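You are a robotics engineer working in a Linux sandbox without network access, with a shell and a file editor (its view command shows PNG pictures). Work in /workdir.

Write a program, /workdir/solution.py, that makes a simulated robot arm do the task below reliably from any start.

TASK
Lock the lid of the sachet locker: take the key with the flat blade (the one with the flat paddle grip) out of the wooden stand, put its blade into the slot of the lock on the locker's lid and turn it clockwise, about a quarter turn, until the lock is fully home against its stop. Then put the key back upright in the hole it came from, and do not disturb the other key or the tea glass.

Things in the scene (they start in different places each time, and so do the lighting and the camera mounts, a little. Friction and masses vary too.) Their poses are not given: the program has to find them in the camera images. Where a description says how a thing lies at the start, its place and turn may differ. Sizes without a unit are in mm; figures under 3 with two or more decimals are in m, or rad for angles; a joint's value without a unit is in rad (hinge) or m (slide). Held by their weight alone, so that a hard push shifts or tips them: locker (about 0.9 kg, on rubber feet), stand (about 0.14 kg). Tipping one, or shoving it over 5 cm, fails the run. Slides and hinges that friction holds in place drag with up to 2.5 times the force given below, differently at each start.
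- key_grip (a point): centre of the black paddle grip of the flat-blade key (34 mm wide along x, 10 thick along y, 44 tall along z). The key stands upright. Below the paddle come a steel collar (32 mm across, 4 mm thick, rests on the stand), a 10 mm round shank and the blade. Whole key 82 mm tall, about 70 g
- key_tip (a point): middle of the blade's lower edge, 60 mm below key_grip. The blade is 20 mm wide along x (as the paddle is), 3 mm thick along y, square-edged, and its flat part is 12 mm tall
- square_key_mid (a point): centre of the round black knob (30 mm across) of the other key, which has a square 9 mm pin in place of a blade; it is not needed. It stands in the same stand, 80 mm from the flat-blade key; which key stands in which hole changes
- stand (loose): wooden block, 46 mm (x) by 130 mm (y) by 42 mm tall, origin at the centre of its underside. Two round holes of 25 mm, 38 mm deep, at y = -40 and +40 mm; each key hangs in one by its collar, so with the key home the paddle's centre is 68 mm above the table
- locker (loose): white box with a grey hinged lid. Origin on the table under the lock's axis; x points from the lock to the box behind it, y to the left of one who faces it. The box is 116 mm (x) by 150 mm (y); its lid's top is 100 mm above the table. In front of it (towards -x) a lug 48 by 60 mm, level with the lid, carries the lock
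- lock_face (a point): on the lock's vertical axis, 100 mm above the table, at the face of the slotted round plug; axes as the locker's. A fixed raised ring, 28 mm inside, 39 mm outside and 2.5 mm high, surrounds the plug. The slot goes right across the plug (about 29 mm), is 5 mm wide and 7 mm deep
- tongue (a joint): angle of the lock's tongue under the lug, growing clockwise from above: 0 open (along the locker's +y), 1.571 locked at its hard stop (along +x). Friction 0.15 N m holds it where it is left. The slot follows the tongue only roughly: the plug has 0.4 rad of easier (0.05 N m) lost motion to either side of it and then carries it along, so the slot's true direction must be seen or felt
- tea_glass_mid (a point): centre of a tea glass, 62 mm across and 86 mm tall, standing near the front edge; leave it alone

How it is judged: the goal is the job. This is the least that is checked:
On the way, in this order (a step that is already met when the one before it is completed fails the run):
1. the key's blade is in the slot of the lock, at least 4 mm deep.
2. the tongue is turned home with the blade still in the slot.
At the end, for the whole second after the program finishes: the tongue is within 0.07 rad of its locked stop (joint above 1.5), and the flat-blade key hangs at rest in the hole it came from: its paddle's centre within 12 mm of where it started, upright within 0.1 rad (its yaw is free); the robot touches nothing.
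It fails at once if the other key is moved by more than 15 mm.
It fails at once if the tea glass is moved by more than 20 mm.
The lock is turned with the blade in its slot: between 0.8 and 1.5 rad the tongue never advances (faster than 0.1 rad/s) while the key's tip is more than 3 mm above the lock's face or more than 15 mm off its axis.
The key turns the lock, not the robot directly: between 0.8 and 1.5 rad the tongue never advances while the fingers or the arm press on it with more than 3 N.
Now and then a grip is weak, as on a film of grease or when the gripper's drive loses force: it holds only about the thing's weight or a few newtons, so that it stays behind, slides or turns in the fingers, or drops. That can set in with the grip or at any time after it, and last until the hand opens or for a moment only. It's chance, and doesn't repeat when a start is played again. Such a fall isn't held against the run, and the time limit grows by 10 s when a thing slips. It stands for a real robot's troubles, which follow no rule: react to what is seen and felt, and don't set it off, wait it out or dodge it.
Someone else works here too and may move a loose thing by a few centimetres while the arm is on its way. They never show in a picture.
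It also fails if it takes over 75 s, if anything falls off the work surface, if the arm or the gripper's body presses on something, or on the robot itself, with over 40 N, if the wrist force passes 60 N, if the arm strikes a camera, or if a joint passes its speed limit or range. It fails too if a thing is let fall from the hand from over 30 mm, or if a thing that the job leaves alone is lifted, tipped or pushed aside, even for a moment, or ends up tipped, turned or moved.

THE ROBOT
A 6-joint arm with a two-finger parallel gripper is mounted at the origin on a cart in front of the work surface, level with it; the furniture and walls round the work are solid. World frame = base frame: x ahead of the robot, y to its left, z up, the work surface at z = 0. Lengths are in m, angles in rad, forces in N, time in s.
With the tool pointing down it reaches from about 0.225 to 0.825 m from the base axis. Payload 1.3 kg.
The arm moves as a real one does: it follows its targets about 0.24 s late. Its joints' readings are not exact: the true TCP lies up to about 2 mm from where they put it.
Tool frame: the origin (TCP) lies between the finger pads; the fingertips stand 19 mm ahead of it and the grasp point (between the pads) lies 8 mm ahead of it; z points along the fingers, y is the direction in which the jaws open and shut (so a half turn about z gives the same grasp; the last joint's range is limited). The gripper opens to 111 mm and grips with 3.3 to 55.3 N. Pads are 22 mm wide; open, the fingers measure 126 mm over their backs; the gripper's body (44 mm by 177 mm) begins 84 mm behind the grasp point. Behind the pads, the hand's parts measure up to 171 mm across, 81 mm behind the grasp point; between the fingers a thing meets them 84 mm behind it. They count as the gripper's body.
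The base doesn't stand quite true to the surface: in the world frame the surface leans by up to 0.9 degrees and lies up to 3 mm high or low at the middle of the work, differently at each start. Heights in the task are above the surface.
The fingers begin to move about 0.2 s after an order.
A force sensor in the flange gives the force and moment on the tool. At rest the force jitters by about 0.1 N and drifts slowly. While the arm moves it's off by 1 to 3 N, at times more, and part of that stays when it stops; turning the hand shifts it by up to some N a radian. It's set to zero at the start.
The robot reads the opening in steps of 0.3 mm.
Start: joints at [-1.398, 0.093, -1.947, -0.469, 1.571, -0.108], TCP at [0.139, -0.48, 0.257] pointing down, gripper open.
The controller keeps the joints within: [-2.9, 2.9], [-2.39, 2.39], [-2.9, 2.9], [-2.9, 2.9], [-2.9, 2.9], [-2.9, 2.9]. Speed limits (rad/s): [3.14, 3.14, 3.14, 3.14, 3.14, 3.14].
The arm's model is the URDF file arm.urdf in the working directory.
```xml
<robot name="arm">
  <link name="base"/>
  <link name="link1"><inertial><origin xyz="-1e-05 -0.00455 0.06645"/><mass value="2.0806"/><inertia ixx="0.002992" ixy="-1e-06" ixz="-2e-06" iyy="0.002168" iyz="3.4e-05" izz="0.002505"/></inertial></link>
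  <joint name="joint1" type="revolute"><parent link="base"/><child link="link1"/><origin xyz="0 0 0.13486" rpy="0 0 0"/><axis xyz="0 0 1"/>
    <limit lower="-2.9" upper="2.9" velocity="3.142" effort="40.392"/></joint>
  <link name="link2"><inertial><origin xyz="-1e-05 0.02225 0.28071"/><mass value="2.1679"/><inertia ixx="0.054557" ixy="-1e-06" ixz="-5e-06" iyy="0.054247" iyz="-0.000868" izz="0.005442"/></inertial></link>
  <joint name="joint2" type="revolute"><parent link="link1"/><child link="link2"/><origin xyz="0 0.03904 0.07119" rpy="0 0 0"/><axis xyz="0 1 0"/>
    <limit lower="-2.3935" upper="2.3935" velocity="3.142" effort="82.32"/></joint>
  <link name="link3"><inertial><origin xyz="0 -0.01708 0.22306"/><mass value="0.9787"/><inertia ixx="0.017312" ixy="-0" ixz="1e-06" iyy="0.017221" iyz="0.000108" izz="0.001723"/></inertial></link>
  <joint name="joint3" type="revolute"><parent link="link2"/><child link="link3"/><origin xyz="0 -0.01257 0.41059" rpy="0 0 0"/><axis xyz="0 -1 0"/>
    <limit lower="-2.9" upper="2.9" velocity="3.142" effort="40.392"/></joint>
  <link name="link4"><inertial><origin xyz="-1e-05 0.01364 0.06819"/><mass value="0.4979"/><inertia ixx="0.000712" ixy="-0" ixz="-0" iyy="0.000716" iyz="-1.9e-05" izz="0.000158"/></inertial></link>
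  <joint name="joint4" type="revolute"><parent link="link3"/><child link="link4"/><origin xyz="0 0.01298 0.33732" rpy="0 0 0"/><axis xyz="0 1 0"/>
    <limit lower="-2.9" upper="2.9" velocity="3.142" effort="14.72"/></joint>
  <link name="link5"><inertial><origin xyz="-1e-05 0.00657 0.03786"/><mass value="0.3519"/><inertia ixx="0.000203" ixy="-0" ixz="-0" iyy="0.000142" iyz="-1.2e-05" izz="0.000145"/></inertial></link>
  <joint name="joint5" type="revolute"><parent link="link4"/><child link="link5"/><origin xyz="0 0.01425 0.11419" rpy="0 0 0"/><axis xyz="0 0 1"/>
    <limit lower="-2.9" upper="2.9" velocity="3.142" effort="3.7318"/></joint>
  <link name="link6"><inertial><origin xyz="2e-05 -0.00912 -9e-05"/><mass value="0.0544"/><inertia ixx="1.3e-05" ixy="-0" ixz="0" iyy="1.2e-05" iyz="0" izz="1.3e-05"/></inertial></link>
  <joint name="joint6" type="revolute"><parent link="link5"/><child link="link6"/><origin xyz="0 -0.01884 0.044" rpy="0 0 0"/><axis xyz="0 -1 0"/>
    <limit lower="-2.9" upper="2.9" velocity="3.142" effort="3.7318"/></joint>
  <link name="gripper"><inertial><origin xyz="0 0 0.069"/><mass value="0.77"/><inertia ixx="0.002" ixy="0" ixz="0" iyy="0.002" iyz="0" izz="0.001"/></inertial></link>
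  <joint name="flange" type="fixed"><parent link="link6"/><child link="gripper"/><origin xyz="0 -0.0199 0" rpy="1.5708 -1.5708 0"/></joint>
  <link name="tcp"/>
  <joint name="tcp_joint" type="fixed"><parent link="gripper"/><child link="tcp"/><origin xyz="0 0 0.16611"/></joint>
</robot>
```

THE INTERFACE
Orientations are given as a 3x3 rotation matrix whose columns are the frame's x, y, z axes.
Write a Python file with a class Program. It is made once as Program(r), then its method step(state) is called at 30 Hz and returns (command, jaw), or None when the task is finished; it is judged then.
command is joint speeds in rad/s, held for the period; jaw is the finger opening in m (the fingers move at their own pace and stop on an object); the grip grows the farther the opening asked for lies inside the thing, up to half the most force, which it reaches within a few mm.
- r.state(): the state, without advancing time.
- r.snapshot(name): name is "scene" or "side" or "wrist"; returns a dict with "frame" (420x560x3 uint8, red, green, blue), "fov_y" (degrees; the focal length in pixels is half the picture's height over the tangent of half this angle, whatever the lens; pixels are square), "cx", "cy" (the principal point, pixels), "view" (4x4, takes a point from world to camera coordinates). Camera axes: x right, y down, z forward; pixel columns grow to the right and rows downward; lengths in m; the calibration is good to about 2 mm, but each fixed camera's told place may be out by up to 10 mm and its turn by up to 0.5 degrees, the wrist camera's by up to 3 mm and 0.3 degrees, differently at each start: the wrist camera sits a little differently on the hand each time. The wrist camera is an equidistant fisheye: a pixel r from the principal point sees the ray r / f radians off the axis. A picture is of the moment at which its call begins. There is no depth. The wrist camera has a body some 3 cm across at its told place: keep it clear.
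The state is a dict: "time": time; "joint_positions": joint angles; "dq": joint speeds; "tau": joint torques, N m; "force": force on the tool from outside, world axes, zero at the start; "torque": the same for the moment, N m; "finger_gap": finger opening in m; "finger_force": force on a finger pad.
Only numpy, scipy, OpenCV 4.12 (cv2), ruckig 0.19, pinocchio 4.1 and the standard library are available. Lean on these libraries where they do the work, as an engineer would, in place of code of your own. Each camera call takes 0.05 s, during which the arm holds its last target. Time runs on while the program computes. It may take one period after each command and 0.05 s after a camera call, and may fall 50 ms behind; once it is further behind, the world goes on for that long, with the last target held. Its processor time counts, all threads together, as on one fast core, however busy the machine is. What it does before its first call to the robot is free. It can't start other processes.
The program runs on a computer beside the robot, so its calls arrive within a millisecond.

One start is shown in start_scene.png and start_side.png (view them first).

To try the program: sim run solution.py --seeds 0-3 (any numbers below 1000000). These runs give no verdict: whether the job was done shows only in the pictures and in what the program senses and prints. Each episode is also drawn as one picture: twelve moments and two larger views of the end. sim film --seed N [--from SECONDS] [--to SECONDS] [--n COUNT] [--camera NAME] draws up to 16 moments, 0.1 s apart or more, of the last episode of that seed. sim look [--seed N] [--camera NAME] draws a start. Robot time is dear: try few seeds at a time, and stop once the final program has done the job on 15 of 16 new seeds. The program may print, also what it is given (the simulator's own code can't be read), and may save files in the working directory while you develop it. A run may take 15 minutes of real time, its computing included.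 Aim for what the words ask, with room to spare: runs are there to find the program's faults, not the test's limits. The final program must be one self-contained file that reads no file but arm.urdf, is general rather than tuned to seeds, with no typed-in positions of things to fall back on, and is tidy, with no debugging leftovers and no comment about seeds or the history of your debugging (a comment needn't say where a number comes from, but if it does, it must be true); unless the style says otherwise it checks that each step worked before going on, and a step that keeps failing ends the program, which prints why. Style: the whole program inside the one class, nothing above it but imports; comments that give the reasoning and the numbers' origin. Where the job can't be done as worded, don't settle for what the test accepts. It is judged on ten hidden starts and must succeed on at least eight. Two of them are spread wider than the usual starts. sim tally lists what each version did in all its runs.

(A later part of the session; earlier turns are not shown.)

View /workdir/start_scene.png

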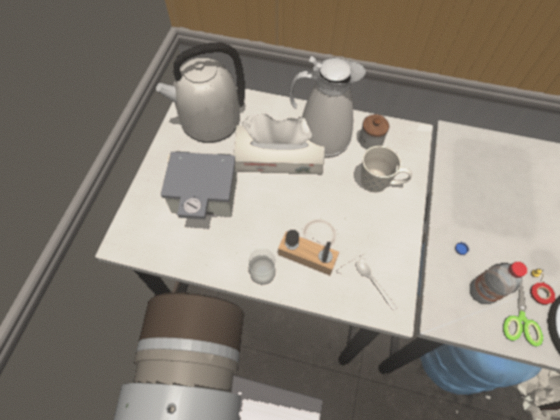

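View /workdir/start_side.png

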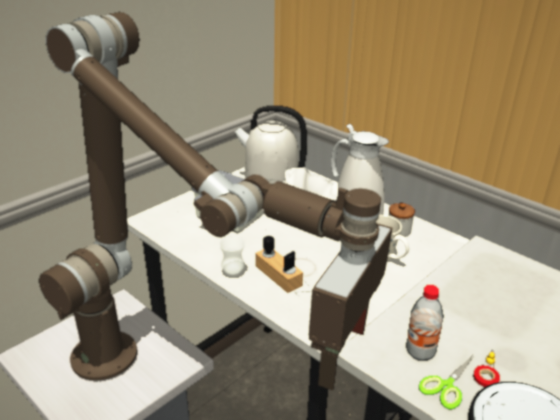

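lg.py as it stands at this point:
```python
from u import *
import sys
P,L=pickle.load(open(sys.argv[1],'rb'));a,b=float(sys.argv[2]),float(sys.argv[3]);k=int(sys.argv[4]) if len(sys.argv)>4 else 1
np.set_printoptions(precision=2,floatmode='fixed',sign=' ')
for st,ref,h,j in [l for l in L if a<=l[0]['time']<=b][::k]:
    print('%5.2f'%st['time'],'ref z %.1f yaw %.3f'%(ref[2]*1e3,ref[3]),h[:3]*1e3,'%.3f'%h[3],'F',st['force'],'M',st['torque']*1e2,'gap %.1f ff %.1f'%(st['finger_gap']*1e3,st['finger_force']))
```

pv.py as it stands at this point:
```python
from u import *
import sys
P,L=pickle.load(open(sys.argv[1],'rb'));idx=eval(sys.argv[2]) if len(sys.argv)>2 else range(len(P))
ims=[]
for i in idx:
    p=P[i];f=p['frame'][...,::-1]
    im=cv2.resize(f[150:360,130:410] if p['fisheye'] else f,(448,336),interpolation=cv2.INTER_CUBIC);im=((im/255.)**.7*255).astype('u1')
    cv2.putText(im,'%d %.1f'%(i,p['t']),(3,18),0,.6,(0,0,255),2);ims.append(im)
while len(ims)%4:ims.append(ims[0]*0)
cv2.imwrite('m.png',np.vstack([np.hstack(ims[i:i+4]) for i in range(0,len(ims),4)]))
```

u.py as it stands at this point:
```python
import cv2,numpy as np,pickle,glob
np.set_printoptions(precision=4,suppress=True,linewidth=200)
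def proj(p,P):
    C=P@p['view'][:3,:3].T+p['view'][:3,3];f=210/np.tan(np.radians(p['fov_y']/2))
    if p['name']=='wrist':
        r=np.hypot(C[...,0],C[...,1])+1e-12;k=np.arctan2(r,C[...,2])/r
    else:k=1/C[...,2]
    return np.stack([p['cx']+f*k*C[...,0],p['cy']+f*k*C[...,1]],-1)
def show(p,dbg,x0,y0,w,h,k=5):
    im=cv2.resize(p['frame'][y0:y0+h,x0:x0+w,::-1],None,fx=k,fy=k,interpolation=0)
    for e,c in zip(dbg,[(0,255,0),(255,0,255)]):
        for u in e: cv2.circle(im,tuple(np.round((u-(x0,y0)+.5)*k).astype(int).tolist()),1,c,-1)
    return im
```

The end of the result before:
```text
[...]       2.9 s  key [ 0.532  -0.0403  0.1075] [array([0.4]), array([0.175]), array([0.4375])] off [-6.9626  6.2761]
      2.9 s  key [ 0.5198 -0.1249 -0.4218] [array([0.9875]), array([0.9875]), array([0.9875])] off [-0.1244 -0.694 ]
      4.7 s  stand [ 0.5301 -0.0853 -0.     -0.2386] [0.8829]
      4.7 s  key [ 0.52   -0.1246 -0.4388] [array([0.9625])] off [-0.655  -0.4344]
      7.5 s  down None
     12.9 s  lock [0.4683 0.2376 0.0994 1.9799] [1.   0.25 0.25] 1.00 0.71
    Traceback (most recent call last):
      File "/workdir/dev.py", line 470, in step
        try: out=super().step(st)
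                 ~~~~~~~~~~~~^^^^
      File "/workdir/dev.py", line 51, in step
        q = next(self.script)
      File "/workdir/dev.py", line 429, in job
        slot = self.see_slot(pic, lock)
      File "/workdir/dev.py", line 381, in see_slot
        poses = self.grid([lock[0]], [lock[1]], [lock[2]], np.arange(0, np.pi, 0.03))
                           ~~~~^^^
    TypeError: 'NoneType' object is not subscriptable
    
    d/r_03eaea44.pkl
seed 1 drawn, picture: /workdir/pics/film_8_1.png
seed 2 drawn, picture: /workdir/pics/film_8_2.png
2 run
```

```bash
cd /workdir; python3 lg.py d/r_04136268.pkl 0 35 >/dev/null 2>&1; sed -i 's/print(.%5.2f/if ref is not None: print('"'"'%5.2f/' lg.py; python3 lg.py d/r_04136268.pkl 7.2 9 3; python3 lg.py d/r_04136268.pkl 14.4 24 3; python3 lg.py d/r_04136268.pkl 27 33 4; python3 pv.py d/r_04136268.pkl; python3 -c "
from u import *
P,L=pickle.load(open('d/r_03eaea44.pkl','rb'));cv2.imwrite('m0.png',cv2.resize(P[-1]['frame'][...,::-1],None,fx=2,fy=2))"
```

View /workdir/m.png

View /workdir/m0.png

```text
 7.21 ref z 70.8 yaw 0.183 [ 544.64    1.96   69.55] 0.183 F [ 0.95  4.89  0.28] M [ 4.48 -0.84  8.18] gap 45.1 ff 0.0
 7.36 ref z 70.8 yaw 0.183 [ 544.63    1.96   69.54] 0.183 F [ 0.80  4.90  0.45] M [ 3.68  0.96  8.28] gap 45.1 ff 0.0
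 7.46 ref z 70.8 yaw 0.183 [ 544.85    1.96   70.12] 0.183 F [ 1.08  4.92  0.68] M [ 3.67  0.37  8.43] gap 45.1 ff 0.0
 7.56 ref z 70.8 yaw 0.183 [ 544.84    1.94   70.41] 0.183 F [ 0.69  4.93  0.07] M [ 3.81  0.31  7.83] gap 35.3 ff 0.0
 7.66 ref z 70.8 yaw 0.183 [ 544.89    1.93   70.59] 0.183 F [ 0.46  4.99  0.31] M [ 3.31  0.12  8.71] gap 20.0 ff 0.0
 7.76 ref z 70.8 yaw 0.183 [ 544.88    1.78   70.64] 0.183 F [ 0.94  4.57  0.76] M [ 5.06  0.71  8.19] gap 9.8 ff 27.6
 7.91 ref z 72.1 yaw 0.183 [ 544.86    1.79   70.65] 0.183 F [ 1.27  4.82  0.15] M [ 4.52 -2.21  8.07] gap 9.8 ff 27.6
 8.01 ref z 79.6 yaw 0.183 [ 544.73    1.79   70.77] 0.183 F [ 1.00  5.15 -0.54] M [ 4.28 -2.22  8.26] gap 9.8 ff 27.6
 8.11 ref z 89.6 yaw 0.183 [ 543.84    1.89   75.48] 0.183 F [ 0.76  5.15 -1.16] M [ 4.31  2.10  8.21] gap 9.8 ff 27.6
 8.21 ref z 99.6 yaw 0.183 [ 544.94    1.86   86.64] 0.183 F [ 0.94  5.94 -1.76] M [ 4.37  1.49  8.67] gap 9.8 ff 27.6
 8.31 ref z 109.6 yaw 0.183 [ 545.06    1.85   97.57] 0.183 F [ 0.15  5.63 -0.30] M [ 4.14  0.90  9.19] gap 9.8 ff 27.6
 8.41 ref z 119.6 yaw 0.183 [ 544.77    1.89  107.83] 0.183 F [ 1.63  4.77 -0.28] M [ 3.65  1.89  9.38] gap 9.8 ff 27.6
 8.51 ref z 129.6 yaw 0.183 [ 544.61    1.90  117.98] 0.183 F [ 1.08  4.82 -0.93] M [ 3.38  0.94  9.01] gap 9.8 ff 27.6
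 8.61 ref z 137.9 yaw 0.183 [ 544.49    1.91  128.01] 0.183 F [ 0.80  5.86 -1.40] M [ 4.75  1.73  8.66] gap 9.8 ff 27.6
 8.71 ref z 140.0 yaw 0.183 [ 544.86    1.90  137.55] 0.183 F [ 0.87  4.63 -0.66] M [ 4.93  1.46  8.19] gap 9.8 ff 27.6
 8.81 ref z 140.4 yaw 0.183 [ 545.45    1.85  142.11] 0.183 F [ 1.19  5.05 -0.02] M [ 3.12  0.80  9.00] gap 9.8 ff 27.6
 8.91 ref z 146.0 yaw 0.183 [ 544.76    1.92  141.47] 0.183 F [ 0.42  4.78 -1.05] M [ 3.20  3.40  8.49] gap 9.8 ff 27.6
14.46 ref z 180.4 yaw 1.779 [ 454.21  224.71  180.90] 1.781 F [-4.43  6.29 -0.78] M [ 4.91  3.04  8.35] gap 9.8 ff 27.6
14.56 ref z 178.3 yaw 1.779 [ 454.19  224.73  180.89] 1.779 F [-4.38  6.27 -0.54] M [ 3.07  4.12  8.37] gap 9.8 ff 27.6
14.66 ref z 174.1 yaw 1.778 [ 454.63  225.65  179.33] 1.776 F [-4.01  5.68 -0.14] M [ 3.05  4.46  7.05] gap 9.8 ff 27.6
14.76 ref z 170.6 yaw 1.777 [ 454.50  232.48  175.22] 1.769 F [-2.33  4.69 -0.64] M [-11.24  -4.11   7.52] gap 9.8 ff 27.6
14.86 ref z 169.8 yaw 1.777 [ 449.15  250.05  170.82] 1.777 F [-4.04  6.62  0.70] M [ 17.59   6.32   7.12] gap 9.8 ff 27.6
14.96 ref z 169.8 yaw 1.777 [ 446.58  257.25  168.94] 1.784 F [-4.55  5.50 -1.12] M [ 3.83  1.76  8.01] gap 9.8 ff 27.6
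15.06 ref z 169.7 yaw 1.777 [ 449.38  253.09  169.34] 1.778 F [-3.87  6.43 -0.29] M [ 3.45  3.07  7.84] gap 9.8 ff 27.6
15.21 ref z 168.6 yaw 1.777 [ 449.90  252.44  169.36] 1.775 F [-4.26  5.65 -0.64] M [ 3.66  2.64  6.76] gap 9.8 ff 27.6
15.31 ref z 167.4 yaw 1.777 [ 448.79  253.01  168.59] 1.776 F [-4.50  6.19 -1.13] M [ 3.32  4.48  8.64] gap 9.8 ff 27.6
15.41 ref z 166.2 yaw 1.777 [ 448.77  253.58  167.82] 1.777 F [-3.79  5.88 -0.25] M [ 5.39  2.66  7.39] gap 9.8 ff 27.6
15.51 ref z 165.0 yaw 1.777 [ 449.06  253.83  166.94] 1.777 F [-3.88  6.19 -0.34] M [ 3.09  3.47  8.09] gap 9.8 ff 27.6
15.61 ref z 163.8 yaw 1.777 [ 449.07  253.84  165.65] 1.777 F [-4.19  5.91 -0.67] M [ 4.95  3.71  7.64] gap 9.8 ff 27.6
15.71 ref z 162.6 yaw 1.777 [ 449.06  253.75  164.33] 1.778 F [-4.57  6.00 -0.66] M [ 5.20  4.12  7.10] gap 9.8 ff 27.6
15.81 ref z 161.4 yaw 1.777 [ 449.03  253.64  163.02] 1.778 F [-3.97  6.28 -0.68] M [ 3.96  2.90  6.71] gap 9.8 ff 27.6
15.91 ref z 160.2 yaw 1.777 [ 449.01  253.58  161.75] 1.778 F [-4.28  6.30 -0.60] M [ 4.20  3.12  7.84] gap 9.8 ff 27.6
16.01 ref z 159.0 yaw 1.777 [ 448.99  253.54  160.51] 1.778 F [-4.20  5.57 -0.19] M [ 4.15  2.39  7.75] gap 9.8 ff 27.6
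16.11 ref z 157.8 yaw 1.777 [ 448.98  253.51  159.28] 1.778 F [-4.52  5.28 -0.35] M [ 4.65  3.76  6.90] gap 9.8 ff 27.6
16.21 ref z 156.6 yaw 1.777 [ 448.98  253.49  158.07] 1.778 F [-4.40  5.87 -0.44] M [ 4.59  3.61  7.47] gap 9.8 ff 27.6
16.31 ref z 155.4 yaw 1.777 [ 449.21  253.61  157.24] 1.778 F [-4.15  6.34  0.63] M [ 4.61  6.02  7.96] gap 9.8 ff 27.6
16.41 ref z 157.1 yaw 1.777 [ 449.92  253.99  157.08] 1.778 F [-4.57  5.56  3.06] M [  1.14  12.65   7.95] gap 9.8 ff 27.6
16.51 ref z 157.8 yaw 1.777 [ 450.03  254.10  156.98] 1.778 F [-6.47  4.52  6.08] M [-20.73  57.03   7.04] gap 9.8 ff 27.6
16.61 ref z 158.1 yaw 1.777 [ 449.59  254.03  157.29] 1.778 F [-3.82  5.95 -0.16] M [ 5.89  2.03  8.52] gap 9.8 ff 27.6
16.71 ref z 158.1 yaw 1.777 [ 448.77  253.94  157.29] 1.779 F [-4.07  6.14 -0.32] M [ 6.18  1.98  7.22] gap 9.8 ff 27.6
16.81 ref z 158.1 yaw 1.777 [ 448.61  253.89  157.24] 1.779 F [-4.06  6.14  0.48] M [ 5.86 -0.50  7.98] gap 9.8 ff 27.6
16.91 ref z 158.1 yaw 1.777 [ 448.53  253.85  157.22] 1.778 F [-3.99  5.87  0.62] M [ 6.29  1.02  6.78] gap 9.8 ff 27.6
17.01 ref z 158.1 yaw 1.777 [ 448.61  253.78  157.23] 1.778 F [-4.25  5.82  0.67] M [ 3.66  4.63  6.90] gap 9.8 ff 27.6
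17.11 ref z 158.1 yaw 1.777 [ 448.63  253.75  157.23] 1.777 F [-4.18  5.90  0.61] M [ 5.01  3.70  7.94] gap 9.8 ff 27.6
17.21 ref z 158.1 yaw 1.777 [ 448.51  253.55  157.34] 1.777 F [-4.30  6.45 -0.43] M [ 4.50  3.68  8.46] gap 9.8 ff 27.6
17.31 ref z 158.1 yaw 1.777 [ 448.65  253.33  157.58] 1.777 F [-3.97  6.06 -0.61] M [ 4.59  3.55  8.00] gap 9.8 ff 27.6
17.41 ref z 158.1 yaw 1.777 [ 448.70  253.21  157.70] 1.777 F [-4.20  5.99 -0.74] M [ 4.70  2.98  8.69] gap 9.8 ff 27.6
17.56 ref z 158.1 yaw 1.771 [ 448.75  253.12  157.79] 1.777 F [-4.16  6.04 -0.55] M [ 4.66  2.93  8.01] gap 9.8 ff 27.6
17.66 ref z 158.1 yaw 1.730 [ 448.76  253.09  157.81] 1.772 F [-4.38  6.08 -0.72] M [ 4.98  3.56  7.57] gap 9.8 ff 27.6
17.76 ref z 158.1 yaw 1.671 [ 448.79  253.06  157.83] 1.742 F [-3.94  6.43 -0.45] M [ 5.16  0.47  8.60] gap 9.8 ff 27.6
17.86 ref z 158.1 yaw 1.611 [ 449.20  253.18  158.23] 1.687 F [-2.50  6.43  0.16] M [ 5.49 -0.24  8.67] gap 9.8 ff 27.6
17.96 ref z 158.1 yaw 1.551 [ 449.27  253.20  158.27] 1.627 F [-3.33  6.64 -1.16] M [ 4.90 -0.79 14.81] gap 9.8 ff 27.6
18.06 ref z 158.1 yaw 1.491 [ 449.21  253.22  158.26] 1.565 F [-2.86  6.87 -0.39] M [  2.40   4.48  13.57] gap 9.8 ff 27.6
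18.16 ref z 158.1 yaw 1.431 [ 449.14  253.26  158.25] 1.504 F [-3.37  6.26 -0.06] M [  1.34   9.10  14.14] gap 9.8 ff 27.6
18.26 ref z 158.1 yaw 1.371 [ 449.05  253.34  158.24] 1.444 F [-2.56  6.54  0.23] M [  0.04  10.66  12.60] gap 9.8 ff 27.6
18.36 ref z 158.1 yaw 1.311 [ 448.94  253.45  158.25] 1.385 F [-3.06  6.29  0.02] M [-0.00 11.51 14.47] gap 9.8 ff 27.6
18.46 ref z 158.1 yaw 1.251 [ 448.80  253.60  158.25] 1.327 F [-3.05  6.03 -0.04] M [  0.95  10.37  15.41] gap 9.8 ff 27.6
18.56 ref z 158.1 yaw 1.191 [ 448.66  253.75  158.25] 1.268 F [-2.95  5.99 -0.26] M [  0.33   7.69  14.69] gap 9.8 ff 27.6
18.66 ref z 158.1 yaw 1.131 [ 448.62  253.77  158.24] 1.208 F [-2.39  5.92 -0.13] M [-0.41 13.63 13.75] gap 9.8 ff 27.6
18.76 ref z 158.1 yaw 1.071 [ 448.57  253.80  158.23] 1.148 F [-2.44  6.19  0.59] M [-1.78 17.56 13.95] gap 9.8 ff 27.6
18.86 ref z 158.1 yaw 1.011 [ 448.53  253.83  158.22] 1.088 F [-2.59  6.27  0.83] M [-4.04 22.73 14.56] gap 9.8 ff 27.6
18.96 ref z 158.1 yaw 0.951 [ 448.49  253.87  158.21] 1.028 F [-2.17  5.97  0.13] M [-4.79 24.77 15.08] gap 9.8 ff 27.6
19.06 ref z 158.1 yaw 0.891 [ 448.46  253.93  158.20] 0.972 F [-2.52  5.81 -0.20] M [-4.76 23.61 32.06] gap 9.8 ff 27.7
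19.16 ref z 158.1 yaw 0.831 [ 448.42  253.97  158.20] 0.912 F [-2.84  5.16  0.05] M [-6.26 27.57 33.71] gap 9.8 ff 27.7
19.26 ref z 158.1 yaw 0.771 [ 448.39  254.00  158.19] 0.852 F [-1.48  5.10  0.23] M [-6.84 31.33 32.79] gap 9.8 ff 27.7
19.36 ref z 158.1 yaw 0.711 [ 448.35  254.05  158.18] 0.792 F [-1.63  5.65  0.14] M [-8.17 31.32 33.26] gap 9.8 ff 27.7
19.46 ref z 158.1 yaw 0.651 [ 448.33  254.09  158.18] 0.732 F [-1.29  5.10  0.75] M [-7.86 33.95 33.28] gap 9.8 ff 27.7
19.56 ref z 158.1 yaw 0.591 [ 448.30  254.12  158.18] 0.672 F [-1.44  5.26  0.42] M [-11.14  35.89  33.39] gap 9.8 ff 27.7
19.66 ref z 158.1 yaw 0.531 [ 448.27  254.16  158.18] 0.612 F [-2.64  5.06  1.20] M [-11.38  37.81  32.24] gap 9.8 ff 27.7
19.76 ref z 158.1 yaw 0.471 [ 448.24  254.20  158.17] 0.552 F [-0.96  4.76  1.12] M [-13.12  40.17  32.69] gap 9.8 ff 27.7
19.86 ref z 158.1 yaw 0.411 [ 448.21  254.24  158.17] 0.492 F [-1.31  4.65  0.58] M [-13.48  43.28  32.68] gap 9.8 ff 27.7
19.96 ref z 158.1 yaw 0.351 [ 448.17  254.42  158.18] 0.432 F [-0.79  5.26  0.71] M [-7.88 28.91 32.80] gap 9.8 ff 27.7
20.06 ref z 158.1 yaw 0.291 [ 447.50  256.50  158.24] 0.372 F [-0.59  6.82 -0.71] M [31.43 -1.29 30.68] gap 9.8 ff 27.7
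20.16 ref z 158.1 yaw 0.231 [ 447.37  256.73  158.24] 0.313 F [ 0.33  6.84 -0.27] M [ 36.40   5.52  32.21] gap 9.8 ff 27.7
20.26 ref z 158.1 yaw 0.171 [ 447.35  256.78  158.24] 0.253 F [ 1.24  6.66 -0.93] M [ 37.97   6.64  32.11] gap 9.8 ff 27.7
20.36 ref z 158.1 yaw 0.111 [ 447.33  256.83  158.24] 0.193 F [ 0.48  6.38 -0.77] M [ 37.77   4.97  33.20] gap 9.8 ff 27.7
20.46 ref z 158.1 yaw 0.051 [ 447.31  256.87  158.24] 0.133 F [ 1.75  5.90 -1.78] M [ 38.30   4.24  31.56] gap 9.8 ff 27.7
20.56 ref z 158.1 yaw -0.009 [ 447.29  256.93  158.25] 0.073 F [ 1.05  5.51 -1.05] M [ 39.39   1.93  31.19] gap 9.8 ff 27.7
20.66 ref z 158.1 yaw -0.069 [ 447.28  256.98  158.25] 0.013 F [ 0.96  5.16 -1.19] M [41.66 -0.01 30.08] gap 9.8 ff 27.7
20.76 ref z 158.1 yaw -0.129 [ 447.26  257.02  158.25] -0.047 F [ 1.22  5.30 -1.39] M [44.15 -0.38 30.17] gap 9.8 ff 27.7
20.86 ref z 158.1 yaw -0.189 [ 447.26  257.07  158.26] -0.107 F [ 1.40  4.96 -1.51] M [44.70 -3.09 30.14] gap 9.8 ff 27.7
20.96 ref z 158.1 yaw -0.249 [ 447.25  257.11  158.26] -0.167 F [ 1.55  5.37 -1.73] M [47.24 -6.38 29.59] gap 9.8 ff 27.7
21.06 ref z 158.1 yaw -0.309 [ 447.25  257.15  158.26] -0.227 F [ 1.56  4.92 -1.33] M [49.32 -9.03 28.26] gap 9.8 ff 27.7
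21.16 ref z 158.1 yaw -0.369 [ 447.24  257.20  158.27] -0.287 F [ 2.44  5.47 -2.13] M [ 52.25 -11.73  29.62] gap 9.8 ff 27.7
21.26 ref z 158.1 yaw -0.415 [ 447.25  257.24  158.28] -0.347 F [ 1.83  5.60 -2.15] M [ 54.20 -14.38  28.59] gap 9.8 ff 27.7
21.36 ref z 158.1 yaw -0.426 [ 447.25  257.27  158.28] -0.397 F [ 2.18  4.79 -2.15] M [ 55.96 -17.96  27.83] gap 9.8 ff 27.7
21.46 ref z 158.1 yaw -0.426 [ 447.25  257.30  158.29] -0.419 F [ 2.06  5.12 -1.66] M [ 56.61 -20.25  33.74] gap 9.8 ff 27.7
21.56 ref z 158.1 yaw -0.426 [ 447.26  257.27  158.29] -0.422 F [ 2.05  5.36 -1.77] M [ 66.17 -15.22  34.82] gap 9.8 ff 27.7
21.66 ref z 158.1 yaw -0.426 [ 447.37  256.92  158.27] -0.423 F [ 0.98  5.84 -0.94] M [ 72.93   9.06  34.33] gap 9.8 ff 27.7
21.76 ref z 158.1 yaw -0.426 [ 447.80  255.98  158.24] -0.424 F [ 0.33  5.70 -0.27] M [ 70.70  28.40  34.20] gap 9.8 ff 27.7
21.91 ref z 158.1 yaw -0.424 [ 448.50  254.60  158.23] -0.425 F [-0.28  5.36 -0.46] M [ 70.68  32.23  31.83] gap 9.8 ff 27.7
22.01 ref z 158.1 yaw -0.396 [ 448.67  254.24  158.22] -0.423 F [ 0.37  5.41 -0.93] M [ 65.80  28.04  29.55] gap 9.8 ff 27.7
22.11 ref z 158.2 yaw -0.338 [ 448.71  254.34  158.15] -0.404 F [-0.09  5.37  1.25] M [ 46.18  45.02  20.40] gap 9.8 ff 27.7
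22.21 ref z 158.2 yaw -0.288 [ 448.91  254.19  158.08] -0.358 F [ 1.76  5.55 -0.62] M [ 60.32   2.21   8.82] gap 9.8 ff 27.6
22.31 ref z 158.2 yaw -0.275 [ 449.31  253.80  158.32] -0.307 F [ 1.97  5.07 -0.75] M [49.05 -2.70  7.69] gap 9.8 ff 27.6
22.41 ref z 158.2 yaw -0.274 [ 449.32  253.63  158.30] -0.280 F [ 1.41  5.15 -0.45] M [44.70 -3.40  6.93] gap 9.8 ff 27.6
22.51 ref z 158.2 yaw -0.274 [ 449.31  253.59  158.29] -0.275 F [ 1.54  5.17 -0.28] M [44.62 -6.04  9.28] gap 9.8 ff 27.6
22.61 ref z 158.2 yaw -0.274 [ 449.31  253.60  158.29] -0.275 F [ 1.87  5.01 -0.04] M [ 37.45 -12.05   7.53] gap 9.8 ff 27.6
22.71 ref z 158.2 yaw -0.274 [ 449.16  253.66  158.18] -0.275 F [ 1.80  4.68 -0.44] M [ 33.30 -10.01   6.91] gap 9.8 ff 27.6
22.81 ref z 158.2 yaw -0.274 [ 449.09  253.70  158.14] -0.276 F [ 2.03  4.64 -0.27] M [28.25 -9.80  7.06] gap 9.8 ff 27.6
22.91 ref z 158.2 yaw -0.274 [ 449.00  253.73  158.07] -0.277 F [ 1.97  4.38 -0.29] M [23.97 -9.36  7.69] gap 9.8 ff 27.6
23.01 ref z 158.2 yaw -0.274 [ 448.70  253.94  157.92] -0.276 F [ 1.62  3.89 -0.21] M [11.61 -2.54  7.01] gap 9.8 ff 27.6
23.11 ref z 158.2 yaw -0.274 [ 448.50  254.20  157.89] -0.276 F [ 1.26  3.72 -0.60] M [ 2.79 -0.52  5.70] gap 9.8 ff 27.6
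23.21 ref z 158.2 yaw -0.274 [ 448.27  254.70  157.92] -0.275 F [ 1.74  3.60 -0.36] M [ 3.02 -0.41  7.19] gap 9.8 ff 27.6
23.36 ref z 158.6 yaw -0.274 [ 448.05  255.12  157.92] -0.275 F [ 1.42  3.54 -0.29] M [ 3.27  0.37  7.01] gap 9.8 ff 27.6
23.46 ref z 164.2 yaw -0.274 [ 447.92  255.24  157.89] -0.275 F [ 1.68  3.58 -0.38] M [ 4.96 -1.42  6.39] gap 9.8 ff 27.6
23.56 ref z 175.9 yaw -0.274 [ 447.01  254.89  160.50] -0.275 F [ 0.96  3.58 -1.83] M [ 3.99  0.54  6.29] gap 9.8 ff 27.6
23.66 ref z 186.5 yaw -0.274 [ 447.48  255.16  171.57] -0.274 F [ 0.60  2.85 -0.75] M [ 2.89  0.70  5.91] gap 9.8 ff 27.6
23.76 ref z 189.9 yaw -0.274 [ 448.22  255.54  184.72] -0.274 F [ 1.68  3.26  0.11] M [ 3.16  0.07  5.75] gap 9.8 ff 27.6
23.86 ref z 190.0 yaw -0.274 [ 448.53  255.70  191.65] -0.274 F [ 1.16  3.55  0.18] M [ 3.57  0.08  7.31] gap 9.8 ff 27.6
23.96 ref z 190.0 yaw -0.274 [ 447.79  255.35  191.30] -0.274 F [ 1.59  3.53 -1.39] M [ 2.22  2.16  6.48] gap 9.8 ff 27.6
27.01 ref z 190.0 yaw 0.183 [515.58  -4.85 190.04] 0.182 F [ 0.81  4.97 -0.48] M [ 2.63  0.60  8.15] gap 9.8 ff 27.6
27.14 ref z 190.0 yaw 0.183 [515.64  -4.21 190.02] 0.182 F [ 0.89  4.66 -0.61] M [ 3.97  1.12  7.38] gap 9.8 ff 27.6
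27.32 ref z 184.0 yaw 0.183 [515.70  -3.80 190.00] 0.182 F [ 0.72  4.63 -0.48] M [ 4.37  3.83  8.75] gap 9.8 ff 27.6
27.46 ref z 163.5 yaw 0.183 [519.02  -3.32 183.76] 0.183 F [-0.29  5.00 -0.57] M [ 3.69  5.18  8.15] gap 9.8 ff 27.6
27.59 ref z 138.8 yaw 0.183 [528.61  -2.08 163.25] 0.183 F [ 1.55  5.14  0.02] M [ 2.47  0.08  7.98] gap 9.8 ff 27.6
27.73 ref z 126.1 yaw 0.183 [ 538.78    0.45  137.28] 0.183 F [ 1.50  5.03 -1.11] M [ 4.21 -4.27  9.33] gap 9.8 ff 27.6
27.86 ref z 125.0 yaw 0.183 [ 542.55    2.90  122.40] 0.183 F [ 1.10  5.20 -1.34] M [ 4.35 -2.40  8.65] gap 9.8 ff 27.6
27.99 ref z 125.0 yaw 0.183 [ 544.35    3.35  122.74] 0.183 F [ 1.18  5.12 -0.16] M [ 4.26 -1.01  8.49] gap 9.8 ff 27.6
28.12 ref z 125.0 yaw 0.183 [ 544.31    2.66  122.71] 0.183 F [ 1.18  4.90 -0.34] M [ 5.11 -0.22  8.96] gap 9.8 ff 27.6
28.26 ref z 125.0 yaw 0.183 [ 544.27    2.46  122.68] 0.183 F [ 0.82  4.83 -0.51] M [ 3.49  0.50  8.94] gap 9.8 ff 27.6
28.39 ref z 125.0 yaw 0.183 [ 543.96    2.42  122.43] 0.183 F [ 1.24  4.46 -0.47] M [ 4.07  0.70  8.39] gap 9.8 ff 27.6
28.52 ref z 125.0 yaw 0.183 [ 544.06    2.36  123.64] 0.183 F [ 1.11  4.81 -0.13] M [ 3.82  0.70  9.50] gap 9.8 ff 27.6
28.66 ref z 125.0 yaw 0.183 [ 544.04    2.37  124.48] 0.183 F [ 1.03  4.82 -0.77] M [ 4.90  0.82  9.01] gap 9.8 ff 27.6
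28.84 ref z 122.5 yaw 0.183 [ 544.07    2.30  124.93] 0.183 F [ 1.11  4.84 -0.56] M [ 3.29 -0.14  7.65] gap 9.8 ff 27.6
28.98 ref z 117.2 yaw 0.183 [ 543.07    2.39  121.24] 0.183 F [ 0.78  5.17 -0.58] M [ 4.35  4.90  8.22] gap 9.8 ff 27.6
29.11 ref z 111.8 yaw 0.183 [ 544.26    2.21  117.87] 0.183 F [ 1.43  4.97 -0.64] M [ 2.24 -0.28  8.83] gap 9.8 ff 27.6
29.24 ref z 106.5 yaw 0.183 [ 544.07    2.24  112.03] 0.183 F [ 0.45  5.40 -0.72] M [ 3.42  1.44  8.18] gap 9.8 ff 27.6
29.38 ref z 101.2 yaw 0.183 [ 544.00    2.24  106.23] 0.183 F [ 0.83  5.73  0.02] M [ 3.40  0.32  7.83] gap 9.8 ff 27.6
29.51 ref z 95.8 yaw 0.183 [ 543.94    2.25  100.61] 0.183 F [ 0.92  5.14 -0.63] M [ 4.38 -1.01  8.45] gap 9.8 ff 27.6
29.64 ref z 90.5 yaw 0.183 [ 543.90    2.26   95.16] 0.183 F [ 1.33  4.83 -0.51] M [ 4.22  0.10  8.09] gap 9.8 ff 27.6
29.77 ref z 85.2 yaw 0.183 [ 543.89    2.26   89.80] 0.183 F [-0.05  5.08 -0.17] M [ 3.69  0.72  8.71] gap 9.8 ff 27.6
29.91 ref z 79.8 yaw 0.183 [ 543.89    2.27   84.47] 0.183 F [ 1.12  4.56 -0.39] M [ 4.14  0.97  8.80] gap 9.8 ff 27.6
30.04 ref z 76.8 yaw 0.183 [ 543.88    2.27   79.15] 0.183 F [ 1.32  4.96 -0.07] M [ 3.92 -0.04  7.54] gap 9.8 ff 27.6
30.18 ref z 76.8 yaw 0.183 [ 543.53    2.31   75.95] 0.183 F [ 0.70  5.29 -0.62] M [ 5.16  1.15  9.30] gap 9.8 ff 27.6
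30.31 ref z 76.8 yaw 0.183 [ 543.72    2.29   76.09] 0.183 F [ 0.73  5.11 -0.56] M [ 4.78  1.49  8.52] gap 9.8 ff 27.6
30.44 ref z 76.8 yaw 0.183 [ 543.77    2.29   76.13] 0.183 F [ 1.39  5.27 -0.27] M [ 4.36  0.46  9.48] gap 9.8 ff 27.6
30.57 ref z 76.0 yaw 0.183 [ 543.79    2.28   76.16] 0.183 F [ 1.46  5.12 -0.54] M [ 4.57  1.51  8.60] gap 9.8 ff 27.6
30.71 ref z 74.4 yaw 0.183 [ 543.40    2.33   75.61] 0.183 F [ 0.70  5.15 -0.06] M [ 4.12  0.71  9.54] gap 9.8 ff 27.6
30.84 ref z 72.8 yaw 0.183 [ 543.72    2.36   74.38] 0.183 F [ 1.10  4.95 -0.23] M [ 4.84 -1.12  9.12] gap 9.8 ff 27.6
30.98 ref z 71.2 yaw 0.183 [ 543.82    2.35   72.76] 0.183 F [ 1.25  4.73 -0.55] M [ 4.75  0.29  9.07] gap 9.8 ff 27.6
31.11 ref z 69.6 yaw 0.183 [ 543.86    2.30   71.10] 0.183 F [ 1.04  5.08 -0.72] M [ 3.90  0.15  8.87] gap 9.8 ff 27.6
31.24 ref z 68.0 yaw 0.183 [ 544.83    2.11   70.61] 0.183 F [-0.00  4.97  3.42] M [  5.51  18.23   7.50] gap 9.8 ff 27.6
31.38 ref z 70.6 yaw 0.183 [ 545.79    2.10   70.59] 0.182 F [ 0.16  4.67  5.29] M [  6.17  19.08   8.26] gap 9.8 ff 27.6
31.51 ref z 70.6 yaw 0.183 [ 545.79    2.10   70.59] 0.182 F [-0.07  4.73  5.65] M [  6.31  22.64   8.84] gap 9.8 ff 27.6
31.64 ref z 70.6 yaw 0.183 [ 543.66    2.18   68.64] 0.183 F [ 1.54  4.84  0.20] M [ 4.84 -1.11  8.59] gap 24.4 ff 0.0
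31.77 ref z 70.6 yaw 0.183 [ 542.89    2.13   68.02] 0.182 F [ 0.76  4.60  0.07] M [ 2.93  2.35  8.69] gap 38.6 ff 0.0
31.91 ref z 70.6 yaw 0.183 [ 542.62    2.09   67.77] 0.182 F [ 0.78  5.18 -0.14] M [ 4.58  1.87  8.25] gap 40.0 ff 0.0
32.04 ref z 73.7 yaw 0.183 [ 542.52    2.12   67.75] 0.182 F [ 1.24  4.88 -0.18] M [ 3.65 -1.09  8.27] gap 40.0 ff 0.0
32.17 ref z 90.9 yaw 0.183 [ 543.05    1.96   72.70] 0.182 F [ 1.01  4.31 -1.04] M [ 3.85 -0.32  7.83] gap 40.0 ff 0.0
32.31 ref z 117.4 yaw 0.183 [ 542.28    2.03   90.01] 0.182 F [ 0.68  5.01 -0.47] M [ 3.05  0.94  8.42] gap 40.0 ff 0.0
32.44 ref z 135.9 yaw 0.183 [ 542.62    2.04  117.52] 0.182 F [ 0.95  6.10 -0.91] M [ 3.34  0.24  7.35] gap 40.0 ff 0.0
32.58 ref z 140.0 yaw 0.183 [ 543.12    2.00  137.52] 0.182 F [ 1.22  4.58  0.43] M [ 4.10  1.25  8.13] gap 40.0 ff 0.0
32.71 ref z 140.0 yaw 0.183 [ 542.75    2.00  141.07] 0.182 F [ 0.73  4.77  0.24] M [ 3.56 -0.83  6.87] gap 40.0 ff 0.0
32.84 ref z 140.0 yaw 0.183 [ 542.73    2.00  141.12] 0.182 F [ 0.80  4.92  0.33] M [ 4.32  0.24  7.42] gap 40.0 ff 0.0
32.98 ref z 140.0 yaw 0.183 [ 542.84    2.01  141.17] 0.182 F [ 0.62  4.92  0.51] M [ 3.42  1.24  7.31] gap 40.0 ff 0.0
```

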